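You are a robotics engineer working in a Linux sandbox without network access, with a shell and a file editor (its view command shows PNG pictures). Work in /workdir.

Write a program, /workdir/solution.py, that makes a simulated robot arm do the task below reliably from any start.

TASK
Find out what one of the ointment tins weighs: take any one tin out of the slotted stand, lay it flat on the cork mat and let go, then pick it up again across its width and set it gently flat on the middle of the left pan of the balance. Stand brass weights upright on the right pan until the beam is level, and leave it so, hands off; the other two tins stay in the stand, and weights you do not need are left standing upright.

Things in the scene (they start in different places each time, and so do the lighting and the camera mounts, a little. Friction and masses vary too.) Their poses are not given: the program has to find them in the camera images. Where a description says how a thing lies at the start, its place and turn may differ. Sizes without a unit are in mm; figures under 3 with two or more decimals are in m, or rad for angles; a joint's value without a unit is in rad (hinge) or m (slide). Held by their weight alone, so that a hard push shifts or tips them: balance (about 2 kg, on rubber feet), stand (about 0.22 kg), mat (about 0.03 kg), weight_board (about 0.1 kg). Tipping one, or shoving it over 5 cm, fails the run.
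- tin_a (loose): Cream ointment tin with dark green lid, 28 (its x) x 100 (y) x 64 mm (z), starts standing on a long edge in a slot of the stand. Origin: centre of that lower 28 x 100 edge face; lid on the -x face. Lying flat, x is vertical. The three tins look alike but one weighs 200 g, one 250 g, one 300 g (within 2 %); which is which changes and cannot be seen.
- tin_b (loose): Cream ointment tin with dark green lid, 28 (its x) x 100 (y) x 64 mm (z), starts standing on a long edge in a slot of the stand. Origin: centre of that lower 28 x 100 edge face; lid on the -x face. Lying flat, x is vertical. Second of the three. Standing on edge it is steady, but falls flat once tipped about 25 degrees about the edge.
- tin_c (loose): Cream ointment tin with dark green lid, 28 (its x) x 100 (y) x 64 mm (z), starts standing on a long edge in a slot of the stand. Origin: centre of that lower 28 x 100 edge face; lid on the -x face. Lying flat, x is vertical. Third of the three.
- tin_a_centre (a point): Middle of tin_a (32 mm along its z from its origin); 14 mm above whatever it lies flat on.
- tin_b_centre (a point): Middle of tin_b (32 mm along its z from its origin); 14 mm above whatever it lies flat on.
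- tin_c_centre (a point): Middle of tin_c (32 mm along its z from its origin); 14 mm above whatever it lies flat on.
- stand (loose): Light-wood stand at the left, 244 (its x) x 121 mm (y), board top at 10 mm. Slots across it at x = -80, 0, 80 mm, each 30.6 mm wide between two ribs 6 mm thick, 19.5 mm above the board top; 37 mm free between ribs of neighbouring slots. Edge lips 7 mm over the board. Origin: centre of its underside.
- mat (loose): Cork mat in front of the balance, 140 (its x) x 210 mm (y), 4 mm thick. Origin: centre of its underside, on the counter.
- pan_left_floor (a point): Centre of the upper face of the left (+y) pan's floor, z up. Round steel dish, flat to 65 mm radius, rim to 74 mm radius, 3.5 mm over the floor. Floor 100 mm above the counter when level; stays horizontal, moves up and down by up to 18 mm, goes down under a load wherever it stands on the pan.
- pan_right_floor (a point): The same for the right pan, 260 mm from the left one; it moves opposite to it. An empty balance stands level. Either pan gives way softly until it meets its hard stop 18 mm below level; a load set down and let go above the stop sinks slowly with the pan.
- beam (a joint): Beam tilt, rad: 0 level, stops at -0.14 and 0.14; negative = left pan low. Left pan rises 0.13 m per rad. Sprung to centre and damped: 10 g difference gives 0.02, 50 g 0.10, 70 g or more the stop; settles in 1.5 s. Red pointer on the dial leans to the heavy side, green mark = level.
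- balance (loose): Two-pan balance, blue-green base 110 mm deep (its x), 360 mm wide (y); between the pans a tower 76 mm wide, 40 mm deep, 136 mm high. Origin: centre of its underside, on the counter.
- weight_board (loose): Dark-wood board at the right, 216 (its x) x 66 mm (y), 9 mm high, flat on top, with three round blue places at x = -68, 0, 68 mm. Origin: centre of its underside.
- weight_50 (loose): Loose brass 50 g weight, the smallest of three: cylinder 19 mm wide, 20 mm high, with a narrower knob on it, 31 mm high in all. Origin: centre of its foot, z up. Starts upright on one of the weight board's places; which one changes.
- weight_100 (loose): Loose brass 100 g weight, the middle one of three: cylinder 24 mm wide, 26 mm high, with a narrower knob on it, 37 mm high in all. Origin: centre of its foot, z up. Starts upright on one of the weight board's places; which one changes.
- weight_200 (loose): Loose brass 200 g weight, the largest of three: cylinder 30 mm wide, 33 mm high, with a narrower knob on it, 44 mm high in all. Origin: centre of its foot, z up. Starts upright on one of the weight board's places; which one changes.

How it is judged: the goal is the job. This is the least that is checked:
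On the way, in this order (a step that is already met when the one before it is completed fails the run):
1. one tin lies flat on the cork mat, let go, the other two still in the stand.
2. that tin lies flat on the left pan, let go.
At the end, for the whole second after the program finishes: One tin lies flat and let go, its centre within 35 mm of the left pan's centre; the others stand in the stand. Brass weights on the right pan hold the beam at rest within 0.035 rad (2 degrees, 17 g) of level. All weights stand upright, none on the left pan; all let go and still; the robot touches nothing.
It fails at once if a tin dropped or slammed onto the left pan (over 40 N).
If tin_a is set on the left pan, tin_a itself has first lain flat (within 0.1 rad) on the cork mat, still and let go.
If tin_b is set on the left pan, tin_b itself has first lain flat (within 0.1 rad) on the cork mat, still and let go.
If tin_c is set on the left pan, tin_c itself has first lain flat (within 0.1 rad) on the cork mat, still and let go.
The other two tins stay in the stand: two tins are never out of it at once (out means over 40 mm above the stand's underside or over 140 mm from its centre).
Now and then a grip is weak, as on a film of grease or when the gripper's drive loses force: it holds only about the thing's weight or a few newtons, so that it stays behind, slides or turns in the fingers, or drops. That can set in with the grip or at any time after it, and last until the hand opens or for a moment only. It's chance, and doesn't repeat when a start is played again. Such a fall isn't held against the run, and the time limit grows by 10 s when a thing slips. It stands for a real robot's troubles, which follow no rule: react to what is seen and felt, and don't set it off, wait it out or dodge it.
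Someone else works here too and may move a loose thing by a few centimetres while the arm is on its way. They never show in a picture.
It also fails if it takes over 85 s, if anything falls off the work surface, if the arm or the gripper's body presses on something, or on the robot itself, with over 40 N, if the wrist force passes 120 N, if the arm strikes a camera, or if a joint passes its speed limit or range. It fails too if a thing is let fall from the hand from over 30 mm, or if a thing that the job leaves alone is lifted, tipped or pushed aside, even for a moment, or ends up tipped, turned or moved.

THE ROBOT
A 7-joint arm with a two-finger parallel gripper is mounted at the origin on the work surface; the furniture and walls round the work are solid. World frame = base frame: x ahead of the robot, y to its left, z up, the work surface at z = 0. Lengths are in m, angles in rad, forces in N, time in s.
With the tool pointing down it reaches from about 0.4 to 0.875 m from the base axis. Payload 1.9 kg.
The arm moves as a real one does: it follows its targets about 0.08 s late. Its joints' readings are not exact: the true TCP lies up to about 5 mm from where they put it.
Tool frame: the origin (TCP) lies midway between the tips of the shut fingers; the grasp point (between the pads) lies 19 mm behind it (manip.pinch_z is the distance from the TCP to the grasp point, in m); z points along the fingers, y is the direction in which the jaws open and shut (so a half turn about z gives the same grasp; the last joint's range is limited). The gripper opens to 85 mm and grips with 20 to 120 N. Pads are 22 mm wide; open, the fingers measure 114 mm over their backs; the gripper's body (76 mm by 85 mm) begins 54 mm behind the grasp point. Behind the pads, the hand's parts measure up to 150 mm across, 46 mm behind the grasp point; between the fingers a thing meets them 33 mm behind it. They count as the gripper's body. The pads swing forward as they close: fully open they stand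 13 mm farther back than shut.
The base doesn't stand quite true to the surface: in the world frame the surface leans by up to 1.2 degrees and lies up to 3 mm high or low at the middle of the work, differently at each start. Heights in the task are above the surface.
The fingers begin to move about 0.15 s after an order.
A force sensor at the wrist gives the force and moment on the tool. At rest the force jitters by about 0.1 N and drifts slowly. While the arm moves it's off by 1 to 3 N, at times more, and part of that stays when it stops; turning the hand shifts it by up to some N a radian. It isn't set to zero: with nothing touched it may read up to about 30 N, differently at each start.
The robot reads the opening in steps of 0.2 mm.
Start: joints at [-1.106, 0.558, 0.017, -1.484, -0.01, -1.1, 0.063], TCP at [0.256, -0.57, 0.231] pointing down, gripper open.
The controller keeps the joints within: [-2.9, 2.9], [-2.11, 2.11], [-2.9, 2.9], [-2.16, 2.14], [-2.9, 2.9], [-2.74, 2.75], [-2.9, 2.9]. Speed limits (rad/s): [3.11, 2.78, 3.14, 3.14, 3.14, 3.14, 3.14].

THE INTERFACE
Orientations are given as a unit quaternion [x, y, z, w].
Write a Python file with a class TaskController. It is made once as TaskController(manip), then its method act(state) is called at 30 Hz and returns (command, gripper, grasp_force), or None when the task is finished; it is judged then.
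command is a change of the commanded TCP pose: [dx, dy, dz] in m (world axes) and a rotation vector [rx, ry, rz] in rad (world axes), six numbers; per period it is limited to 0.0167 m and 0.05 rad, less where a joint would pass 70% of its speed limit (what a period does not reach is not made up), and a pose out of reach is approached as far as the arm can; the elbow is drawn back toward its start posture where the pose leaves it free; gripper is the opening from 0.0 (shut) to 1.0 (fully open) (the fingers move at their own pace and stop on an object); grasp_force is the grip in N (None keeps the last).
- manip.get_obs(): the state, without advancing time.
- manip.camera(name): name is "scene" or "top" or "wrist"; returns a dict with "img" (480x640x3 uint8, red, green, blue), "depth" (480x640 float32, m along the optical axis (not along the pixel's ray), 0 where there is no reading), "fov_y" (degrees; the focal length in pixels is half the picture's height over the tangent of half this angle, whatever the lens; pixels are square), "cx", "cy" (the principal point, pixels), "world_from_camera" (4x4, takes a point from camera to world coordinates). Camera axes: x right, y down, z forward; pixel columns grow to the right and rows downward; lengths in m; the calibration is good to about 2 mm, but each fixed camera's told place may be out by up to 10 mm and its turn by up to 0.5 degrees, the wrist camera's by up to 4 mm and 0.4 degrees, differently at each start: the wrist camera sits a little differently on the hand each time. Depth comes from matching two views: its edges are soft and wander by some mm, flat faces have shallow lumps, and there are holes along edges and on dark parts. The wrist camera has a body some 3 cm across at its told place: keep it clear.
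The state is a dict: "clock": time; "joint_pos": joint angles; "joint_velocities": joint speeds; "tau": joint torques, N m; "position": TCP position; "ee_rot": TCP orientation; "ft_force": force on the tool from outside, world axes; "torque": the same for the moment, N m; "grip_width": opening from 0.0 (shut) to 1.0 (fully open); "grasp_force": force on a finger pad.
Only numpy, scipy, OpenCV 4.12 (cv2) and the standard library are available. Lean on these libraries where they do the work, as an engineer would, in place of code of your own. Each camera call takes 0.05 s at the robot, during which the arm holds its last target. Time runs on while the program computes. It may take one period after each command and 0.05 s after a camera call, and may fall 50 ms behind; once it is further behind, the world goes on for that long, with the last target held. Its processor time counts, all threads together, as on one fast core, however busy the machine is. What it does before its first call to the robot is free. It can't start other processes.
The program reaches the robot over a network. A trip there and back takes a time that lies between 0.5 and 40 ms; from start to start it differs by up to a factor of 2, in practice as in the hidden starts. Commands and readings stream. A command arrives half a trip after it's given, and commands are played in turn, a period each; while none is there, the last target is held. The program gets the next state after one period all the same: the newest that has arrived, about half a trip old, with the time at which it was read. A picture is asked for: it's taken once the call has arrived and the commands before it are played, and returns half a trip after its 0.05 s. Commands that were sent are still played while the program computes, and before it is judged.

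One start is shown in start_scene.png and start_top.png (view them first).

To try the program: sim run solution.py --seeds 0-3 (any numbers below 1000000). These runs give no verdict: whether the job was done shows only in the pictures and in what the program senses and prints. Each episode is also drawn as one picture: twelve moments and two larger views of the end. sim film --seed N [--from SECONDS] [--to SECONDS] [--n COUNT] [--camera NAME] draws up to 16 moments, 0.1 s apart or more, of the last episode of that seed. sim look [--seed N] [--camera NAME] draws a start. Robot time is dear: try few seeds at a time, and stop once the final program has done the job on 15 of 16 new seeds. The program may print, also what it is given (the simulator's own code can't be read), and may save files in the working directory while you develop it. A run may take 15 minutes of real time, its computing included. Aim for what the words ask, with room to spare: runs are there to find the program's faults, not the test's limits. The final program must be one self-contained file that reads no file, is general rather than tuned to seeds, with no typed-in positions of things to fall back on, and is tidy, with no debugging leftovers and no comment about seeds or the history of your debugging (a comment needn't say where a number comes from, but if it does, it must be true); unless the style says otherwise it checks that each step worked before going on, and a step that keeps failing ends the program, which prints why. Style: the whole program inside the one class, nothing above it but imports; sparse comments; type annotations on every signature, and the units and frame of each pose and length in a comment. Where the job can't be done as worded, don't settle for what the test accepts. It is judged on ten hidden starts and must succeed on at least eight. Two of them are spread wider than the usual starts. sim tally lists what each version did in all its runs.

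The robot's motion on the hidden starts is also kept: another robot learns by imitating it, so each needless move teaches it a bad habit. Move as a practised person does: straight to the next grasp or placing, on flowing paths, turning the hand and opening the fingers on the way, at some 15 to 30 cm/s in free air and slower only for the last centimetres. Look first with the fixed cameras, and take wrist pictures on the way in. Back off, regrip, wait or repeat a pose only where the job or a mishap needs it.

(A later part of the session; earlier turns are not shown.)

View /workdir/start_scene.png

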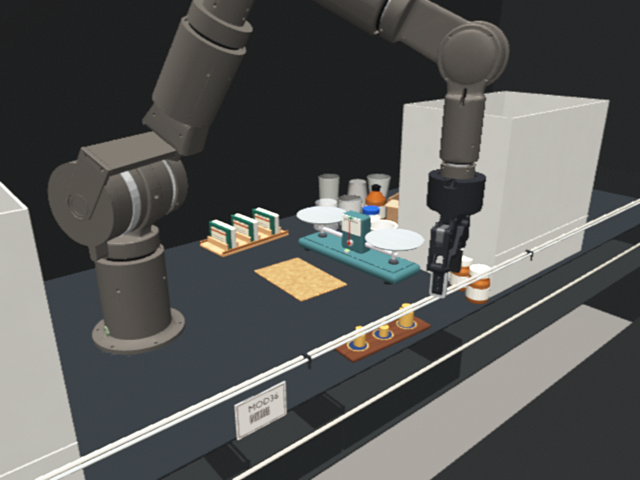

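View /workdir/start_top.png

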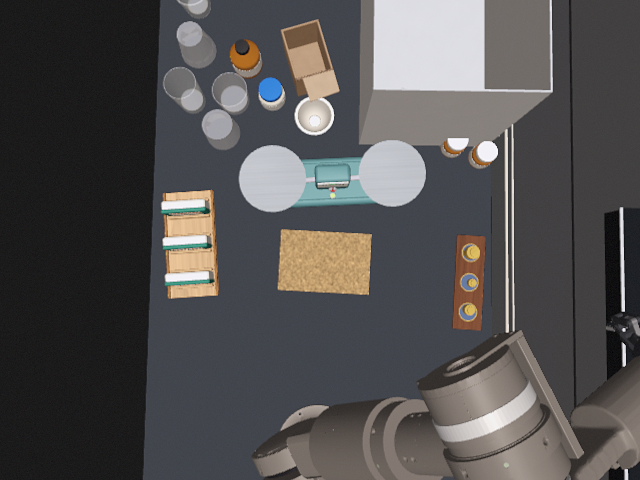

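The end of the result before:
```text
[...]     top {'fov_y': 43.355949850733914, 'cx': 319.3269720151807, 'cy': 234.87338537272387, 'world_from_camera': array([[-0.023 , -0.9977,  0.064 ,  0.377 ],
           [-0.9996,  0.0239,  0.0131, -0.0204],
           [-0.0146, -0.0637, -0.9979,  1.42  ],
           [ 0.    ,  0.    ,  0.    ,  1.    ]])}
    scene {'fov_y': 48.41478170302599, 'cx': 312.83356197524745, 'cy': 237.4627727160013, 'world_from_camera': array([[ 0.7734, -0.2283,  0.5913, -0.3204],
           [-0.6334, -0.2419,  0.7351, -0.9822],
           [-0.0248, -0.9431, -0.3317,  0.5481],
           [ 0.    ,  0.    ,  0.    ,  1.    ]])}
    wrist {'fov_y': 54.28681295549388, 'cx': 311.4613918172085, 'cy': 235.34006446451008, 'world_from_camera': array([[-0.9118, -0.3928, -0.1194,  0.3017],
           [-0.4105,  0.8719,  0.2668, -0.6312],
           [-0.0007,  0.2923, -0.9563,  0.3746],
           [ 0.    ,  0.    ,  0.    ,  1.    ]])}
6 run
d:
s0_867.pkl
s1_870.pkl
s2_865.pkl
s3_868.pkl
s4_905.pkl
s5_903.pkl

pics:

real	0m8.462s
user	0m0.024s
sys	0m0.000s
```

```bash
cd /workdir; cat > v1.py <<'E'
import pickle,glob,numpy as np,cv2
def cloud(c):
    f=240/np.tan(np.radians(c['fov_y'])/2); v,u=np.mgrid[:480,:640]; z=c['depth']
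    P=np.stack([(u-c['cx'])/f*z,(v-c['cy'])/f*z,z],-1); T=c['world_from_camera']
    return P@T[:3,:3].T+T[:3,3]
if __name__=='__main__':
    fs=sorted(glob.glob('d/s?_*.pkl')); ims=[]
    for f in fs:
        d=pickle.load(open(f,'rb')); ims.append(d['top']['img'][...,::-1])
    cv2.imwrite('o.png',np.vstack([np.hstack(ims[:3]),np.hstack(ims[3:6])]))
    d=pickle.load(open(fs[0],'rb'))
    out=[]
    for c,sl in (('top',np.s_[100:350,140:520]),('scene',np.s_[150:400,150:530])):
        P=cloud(d[c]); h=cv2.applyColorMap(np.clip((P[...,2]+.02)/.16*255,0,255).astype(np.uint8),cv2.COLORMAP_TURBO); h[d[c]['depth']==0]=0
        out.append(np.hstack([cv2.resize(x[sl],None,fx=2.5,fy=2.5,interpolation=cv2.INTER_NEAREST) for x in (d[c]['img'][...,::-1],h)]))
    cv2.imwrite('o2.png',np.vstack(out))
E
python3 v1.py
```

View /workdir/o.png

View /workdir/o2.png

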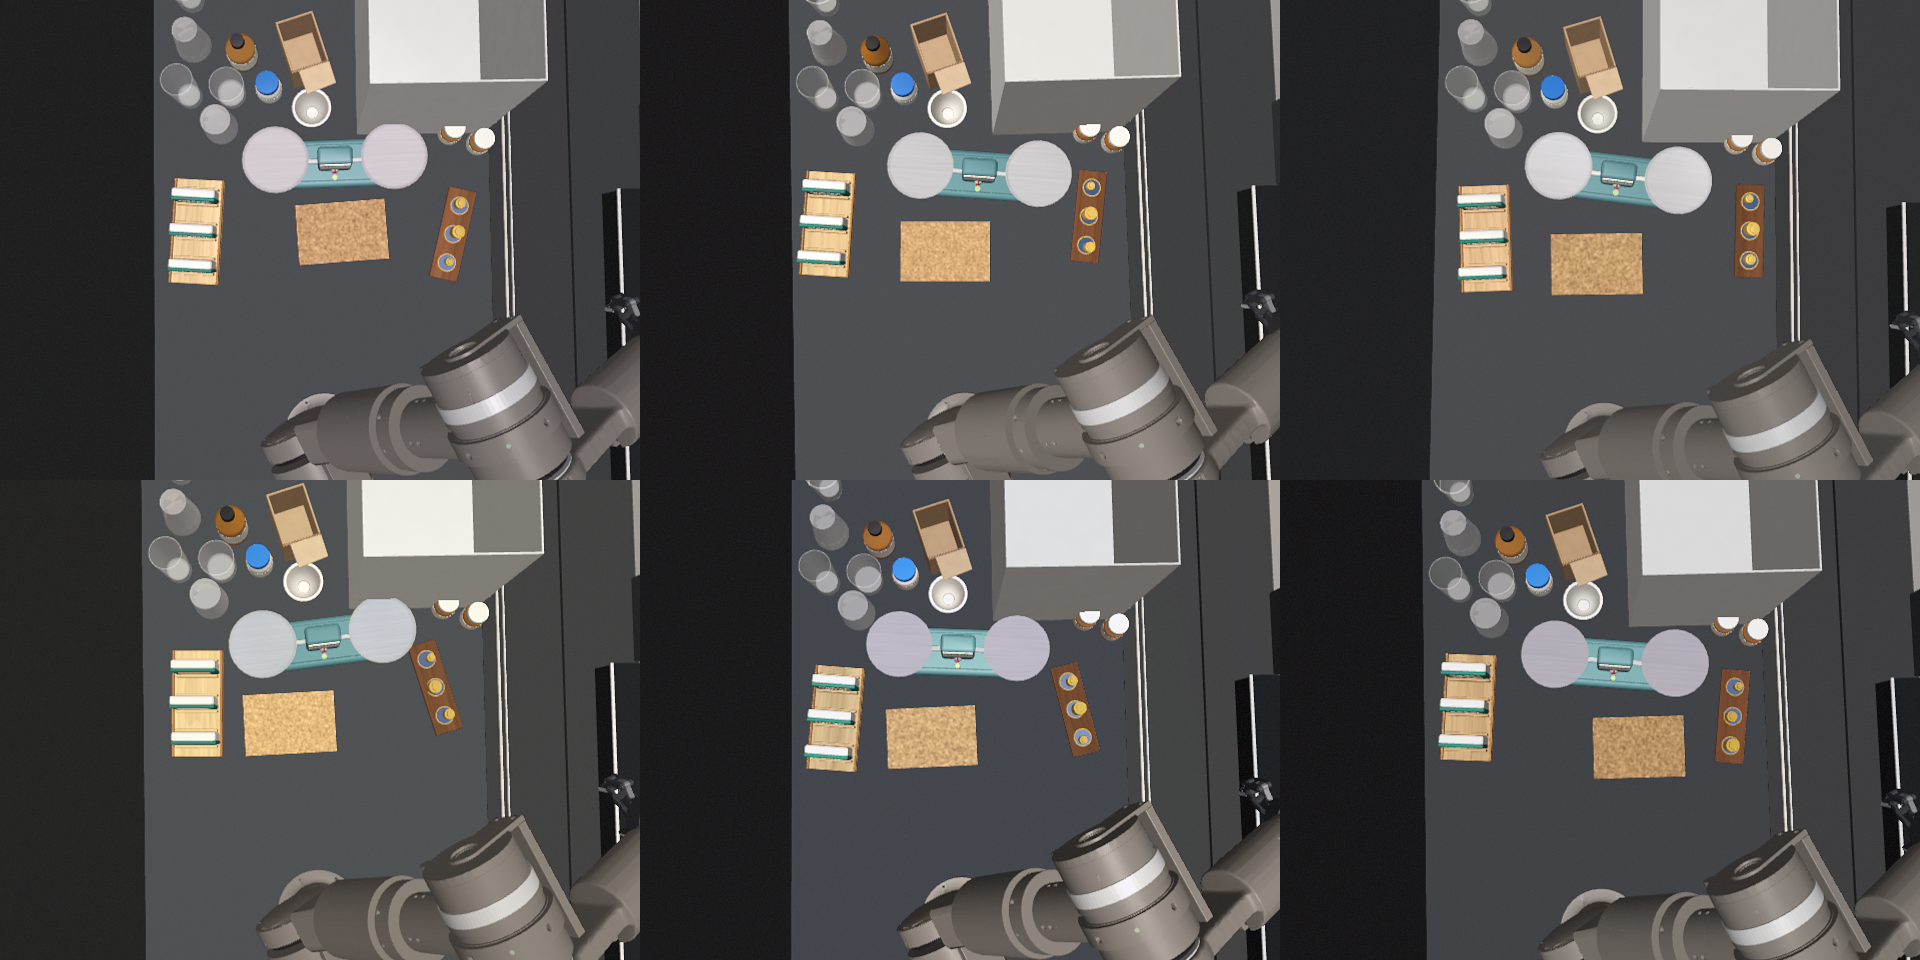

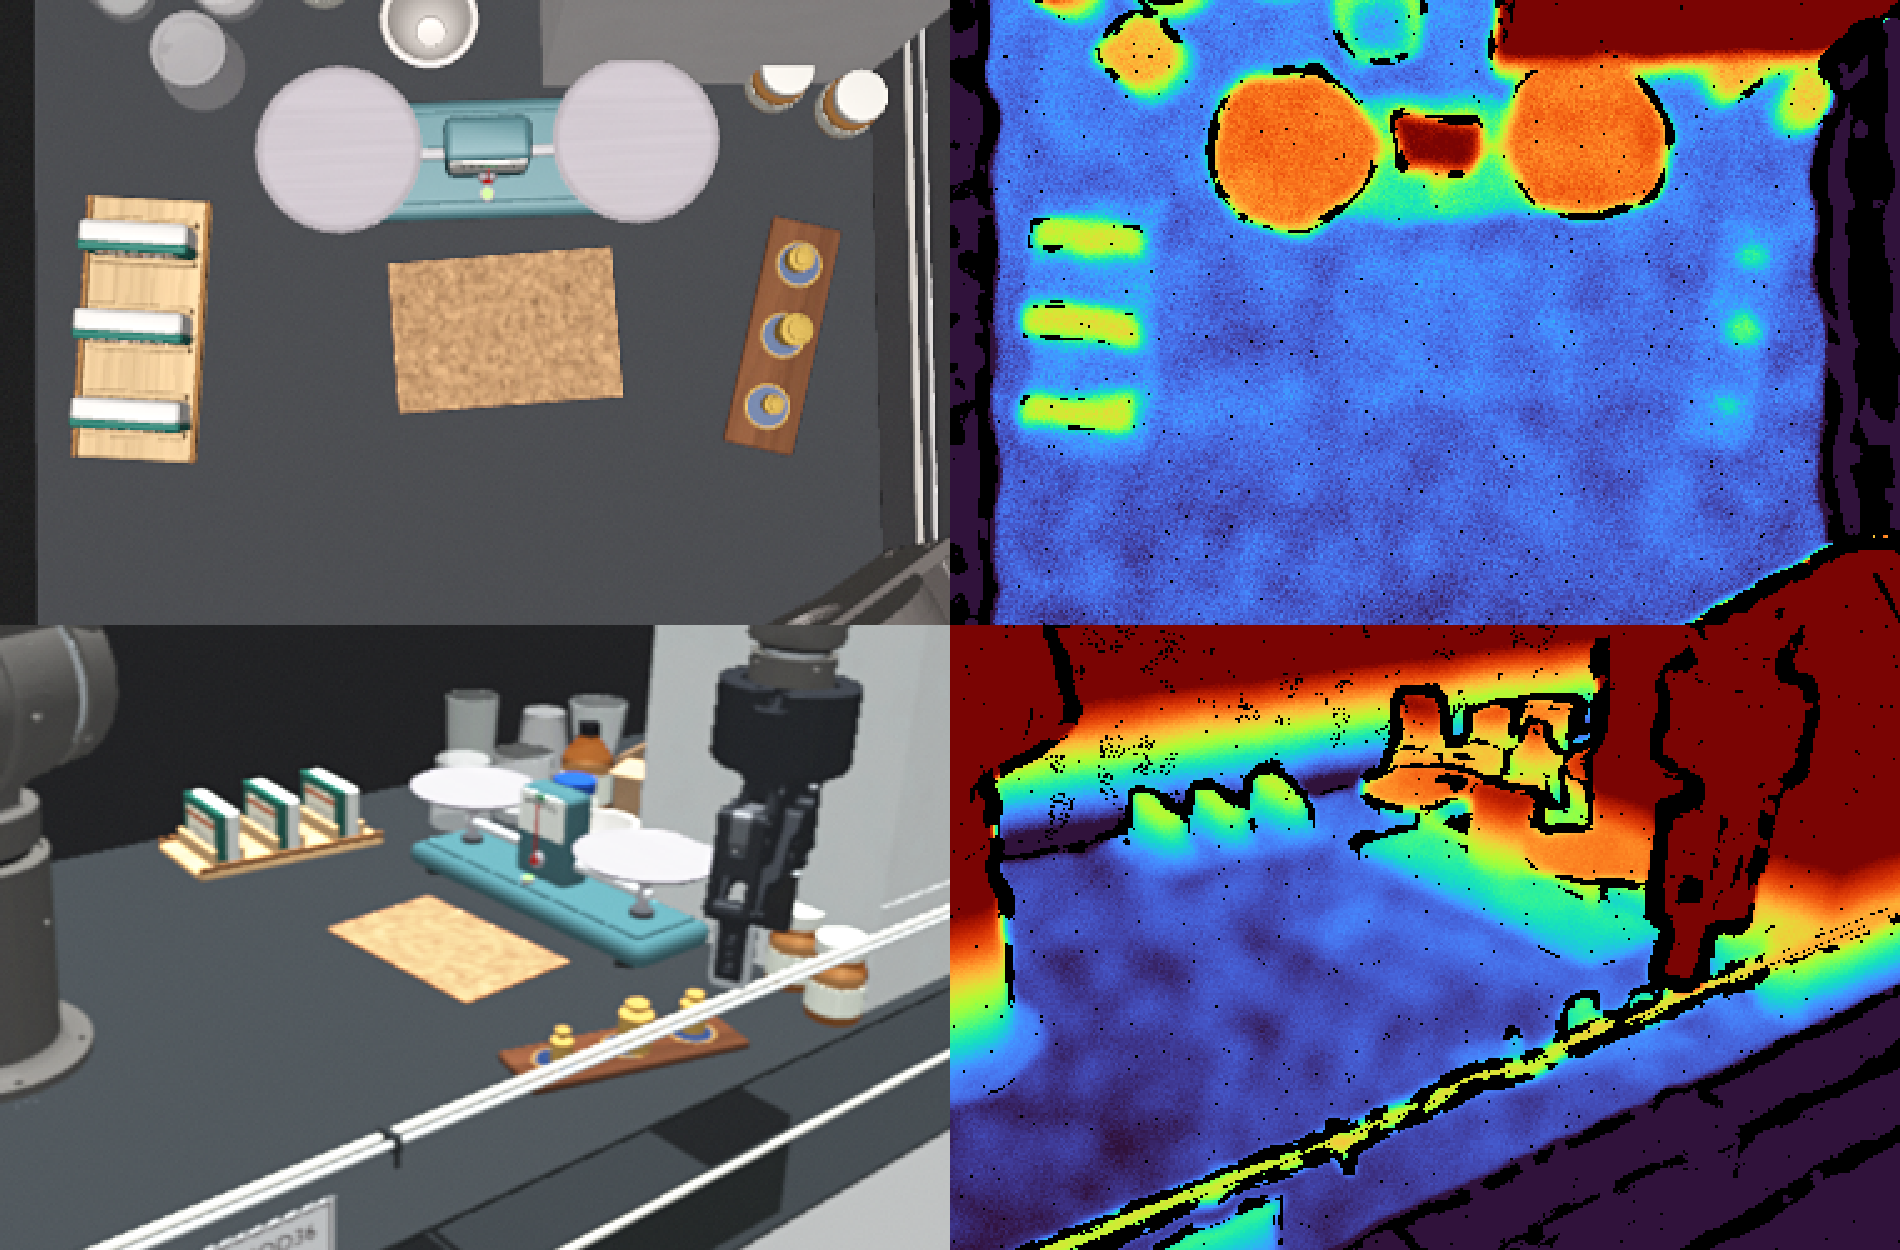

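```bash
cd /workdir; cat > v2.py <<'E'
from v1 import *
fs=sorted(glob.glob('d/s?_*.pkl'))
out=[]
for f in fs[2:5:2]:
    d=pickle.load(open(f,'rb'))
    H=np.full((500,500),-.05); C=np.zeros((500,500,3),np.uint8)
    for c in ('scene','top'):
        P=cloud(d[c]); m=d[c]['depth']>0; p=P[m]; col=d[c]['img'][m]
        i=((1.0-p[:,0])/.002).astype(int); j=((.5-p[:,1])/.002).astype(int); k=(i>=0)&(i<500)&(j>=0)&(j<500)&(p[:,2]<.5)
        o=np.argsort(p[k,2]); 
        np.maximum.at(H,(i[k],j[k]),p[k,2]); C[i[k][o],j[k][o]]=col[k][o]
    h=cv2.applyColorMap(np.clip((H+.02)/.45*255,0,255).astype(np.uint8),cv2.COLORMAP_TURBO)
    im=cv2.resize(np.hstack([C[...,::-1],h]),None,fx=1.6,fy=1.6)
    for a in range(10):
        cv2.line(im,(0,a*80),(1600,a*80),(255,255,255),1); cv2.putText(im,'%.1f'%(1-a/10),(0,a*80+12),0,.4,(255,255,255))
    for a in range(20):
        cv2.line(im,(a*80,0),(a*80,800),(255,255,255),1); cv2.putText(im,'%.1f'%(.5-a%10/10),(a*80,790),0,.4,(255,255,255))
    out.append(im)
    P=cloud(d['top']); m=(P[...,2]>.2)&(P[...,0]>.6)&(d['top']['depth']>0); print(np.percentile(P[m],[1,50,99],axis=0))
    P=cloud(d['scene']); m=(P[...,2]>.02)&(P[...,2]<.15)&(P[...,0]>.2)&(P[...,0]<.5)&(P[...,1]<-.38)&(d['scene']['depth']>0); print(np.percentile(P[m],[5,50,95],axis=0))
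cv2.imwrite('o.png',np.vstack(out))
E
python3 v2.py
```

View /workdir/o.png

```text
[[ 0.60465679 -0.387591    0.20346767]
 [ 0.72269538  0.48882508  0.34642646]
 [ 0.92047312  0.49847774  0.50634453]]
[[ 0.21520851 -0.40859453  0.07737152]
 [ 0.34040476 -0.39205248  0.08435478]
 [ 0.46282773 -0.38352062  0.09775152]]
[[ 0.60547392 -0.39266869  0.20251918]
 [ 0.71883745  0.48882466  0.32659609]
 [ 0.92141713  0.50181355  0.4828647 ]]
[[ 0.20982479 -0.39728867  0.06516499]
 [ 0.31496411 -0.38851215  0.07162122]
 [ 0.48576605 -0.38120709  0.08904978]]
```

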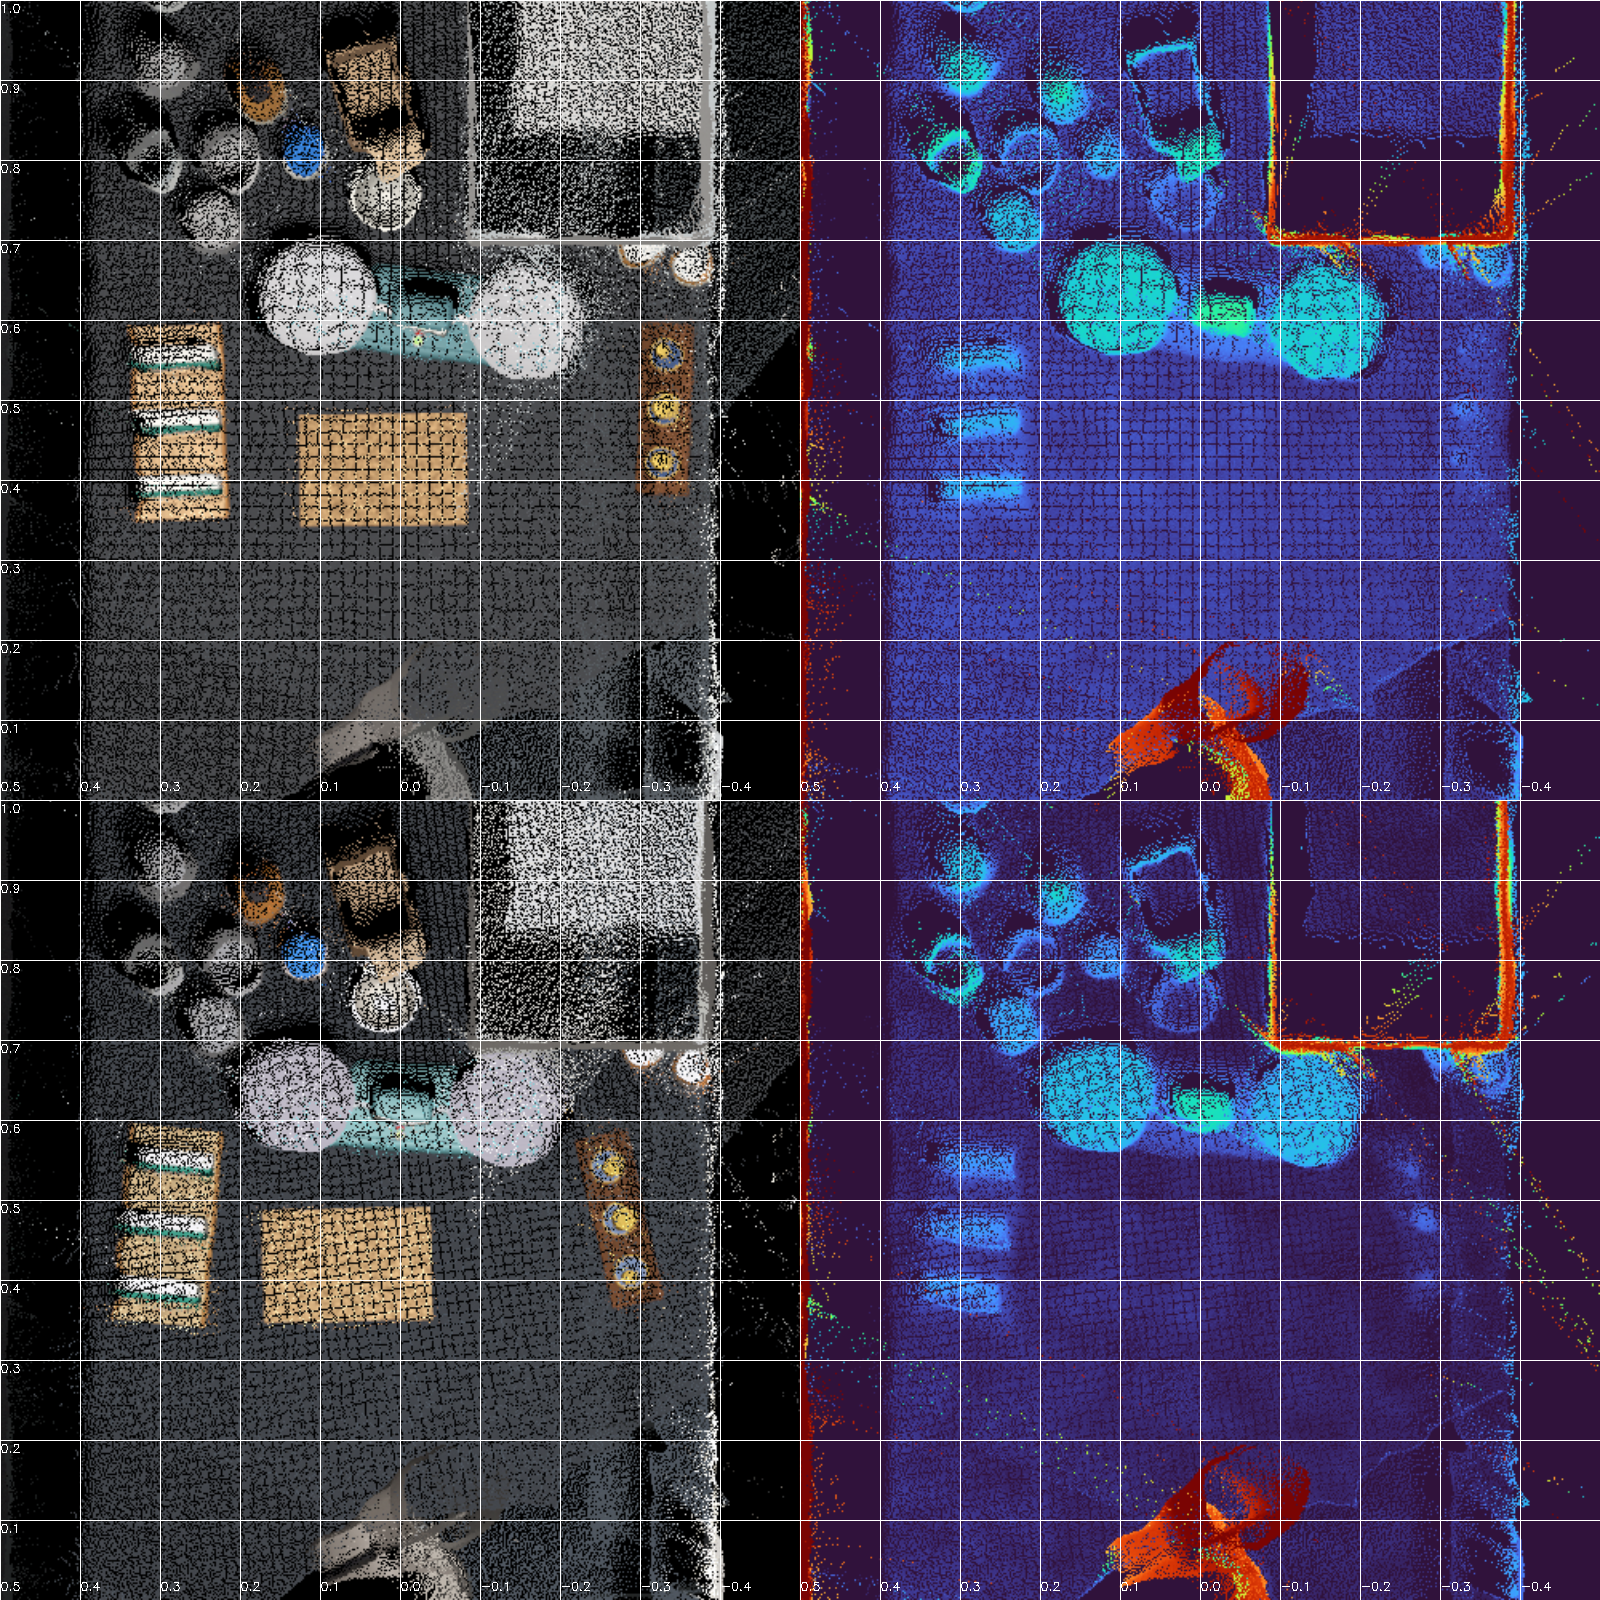

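```bash
cd /workdir; cat > ex.py <<'E'
import numpy as np, pickle
from scipy.spatial.transform import Rotation as R
def down(yaw,tx=0,ty=0): return R.from_euler('z',yaw,degrees=True)*R.from_euler('xy',[tx,ty],degrees=True)*R.from_euler('x',np.pi)
class TaskController:
    def __init__(s, manip):
        s.m=manip; s.g=s.run(); s.log=[]; s.pics={}; s.w=1.0
    def act(s, st):
        s.st=st
        return next(s.g,None)
    def go(s,p,r,hold=8,pic=None):
        p=np.array(p); p0=s.p.copy(); r0=s.r; rv=(r*r0.inv()).as_rotvec()
        n=int(max(np.linalg.norm(p-p0)/.22,np.linalg.norm(rv)/.8,.4)*30)
        for i in range(1,n+1+hold):
            u=min(i/n,1); u=u*u*(3-2*u)
            pp=p0+u*(p-p0); rr=R.from_rotvec(rv*u)*r0
            c=np.r_[pp-s.p,(rr*s.r.inv()).as_rotvec()]; s.p,s.r=pp,rr
            if pic and i==int(n*.7): s.snap(pic)
            s.log.append((s.st,pp,rr.as_quat(),s.w))
            yield c,s.w,None
        print(np.round(p,3),np.round((s.st['position']-p)*1000,1),np.round(s.st['joint_pos'],2),np.round(s.st['ft_force'],2), round(s.st['clock'],2))
        s.p=s.st['position'].copy() if np.linalg.norm(s.st['position']-p)>.003 else s.p
    def snap(s,n,c='wrist'):
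        s.pics[n]=dict(s.m.camera(c),st=s.st,after=s.m.get_obs())
    def run(s):
        s.p=s.st['position'].copy(); s.r=R.from_quat(s.st['ee_rot'])
        s.snap('top','top'); s.snap('top2','top');s.snap('scene','scene'); s.snap('w0')
        yield from s.go([.45,-.29,.2],down(-90),pic='boardm'); s.snap('board')
        yield from s.go([.45,-.29,.11],down(-90)); s.snap('board2')
        yield from s.go([.55,-.14,.22],down(-90)); s.snap('rpan')
        yield from s.go([.55,-.14,.22],down(-150)); s.snap('rpan2')
        yield from s.go([.58,.1,.22],down(0)); s.snap('lpan')
        yield from s.go([.45,.28,.2],down(90),pic='standm'); s.snap('stand')
        s.w=.6
        yield from s.go([.40,.28,.12],down(90)); s.snap('stand2')
        s.w=0
        yield from s.go([.42,.04,.2],down(0),hold=20); s.snap('mat'); s.snap('scene2','scene'); s.snap('top3','top')
        s.w=.33
        yield from s.go([.42,.04,.08],down(0),hold=20); s.snap('mat2')
        s.w=1
        yield from s.go([.42,.04,.08],down(-15,40),hold=20); s.snap('mat3'); s.snap('scene3','scene')
        yield from s.go([.42,.04,.10],down(-15,0,-20),hold=20)
        yield from s.go([.34,.04,.10],down(0),hold=20)
        pickle.dump((s.log,s.pics),open('d/ex.pkl','wb'))
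E
sim run ex.py --seeds 0; ls pics; cat > v3.py <<'E'
from v1 import *
log,p=pickle.load(open('d/ex.pkl','rb'))
n=['boardm','board','board2','rpan','rpan2','lpan','standm','stand','stand2','mat','mat2','mat3']
ims=[p[k]['img'][...,::-1] for k in n]
cv2.imwrite('o.png',np.vstack([np.hstack(ims[i:i+3]) for i in range(0,12,3)]))
def hm(c):
    P=cloud(c); h=cv2.applyColorMap(np.clip((P[...,2]+.02)/.18*255,0,255).astype(np.uint8),cv2.COLORMAP_TURBO); h[c['depth']==0]=0; return h
ims=[hm(p[k]) for k in n]
cv2.imwrite('o2.png',np.vstack([np.hstack(ims[i:i+3]) for i in range(0,12,3)]))
E
python3 v3.py
```

View /workdir/o.png

View /workdir/o2.png

```text
seed 0: ran (22.93 s)
  peaks (forces smoothed over 0.04 s; joint_speed as a share of its limit): {'wrist_N': 2.48, 'joint_speed': 0.71}
  printed:
    [ 0.45 -0.29  0.2 ] [ 0.6 -0.8  2.7] [-0.46  0.46 -0.07 -1.76  0.04 -0.93  1.02] [  7.02   7.21 -13.96] 2.23
    [ 0.45 -0.29  0.11] [-1.8 -0.2 -1.5] [-0.46  0.59 -0.07 -1.84  0.05 -0.72  1.01] [  6.93   6.48 -13.98] 3.0
    [ 0.55 -0.14  0.22] [-1.2 -0.2  0.5] [-0.16  0.48 -0.04 -1.66  0.02 -1.01  1.36] [  7.32   7.   -13.88] 4.3
    [ 0.55 -0.14  0.22] [1.3 0.4 2.5] [-0.04  0.53 -0.23 -1.6   0.13 -1.02  2.32] [ 10.72   0.02 -13.81] 5.96
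    [0.58 0.1  0.22] [ 0.1 -1.4  1. ] [ 0.04  0.46  0.27 -1.67 -0.15 -1.02  0.36] [ -3.49   4.99 -13.93] 9.58
    [0.45 0.28 0.2 ] [ 0.4 -1.4  0.7] [ 0.35  0.38  0.35 -1.88 -0.17 -0.91 -0.79] [ -1.24  -6.07 -13.95] 11.97
    [0.4  0.28 0.12] [ 0.5 -0.1  2. ] [ 0.51  0.45  0.22 -2.04 -0.15 -0.67 -0.74] [ -1.71  -5.89 -13.45] 12.74
    [0.42 0.04 0.2 ] [ 0.1 -1.6  1.2] [ 0.43  0.34 -0.32 -1.99  0.14 -0.83  0.04] [ -3.58   5.2  -13.86] 15.43
    [0.42 0.04 0.08] [ 0.6 -0.5  1.3] [ 0.36  0.54 -0.24 -2.1   0.25 -0.52 -0.07] [ -3.3    5.1  -13.76] 16.91
    [0.42 0.04 0.08] [ 0.6 -0.9  1.5] [-0.42  0.62  0.03 -2.15  1.05 -0.8  -1.05] [ -2.49   6.14 -10.53] 18.57
    [0.42 0.04 0.1 ] [0.9 0.4 0.6] [ 0.91  0.82 -1.01 -2.15  1.41 -0.53 -0.82] [ -1.58   6.57 -15.76] 20.39
    [0.34 0.04 0.1 ] [-0.4 -1.   0.6] [ 0.85  0.83 -1.03 -2.11  1.03 -0.84 -0.82] [ -3.61   5.32 -13.82] 21.59
seed 0 drawn, picture: /workdir/pics/film_7_0.png
1 run
film_7_0.png
```

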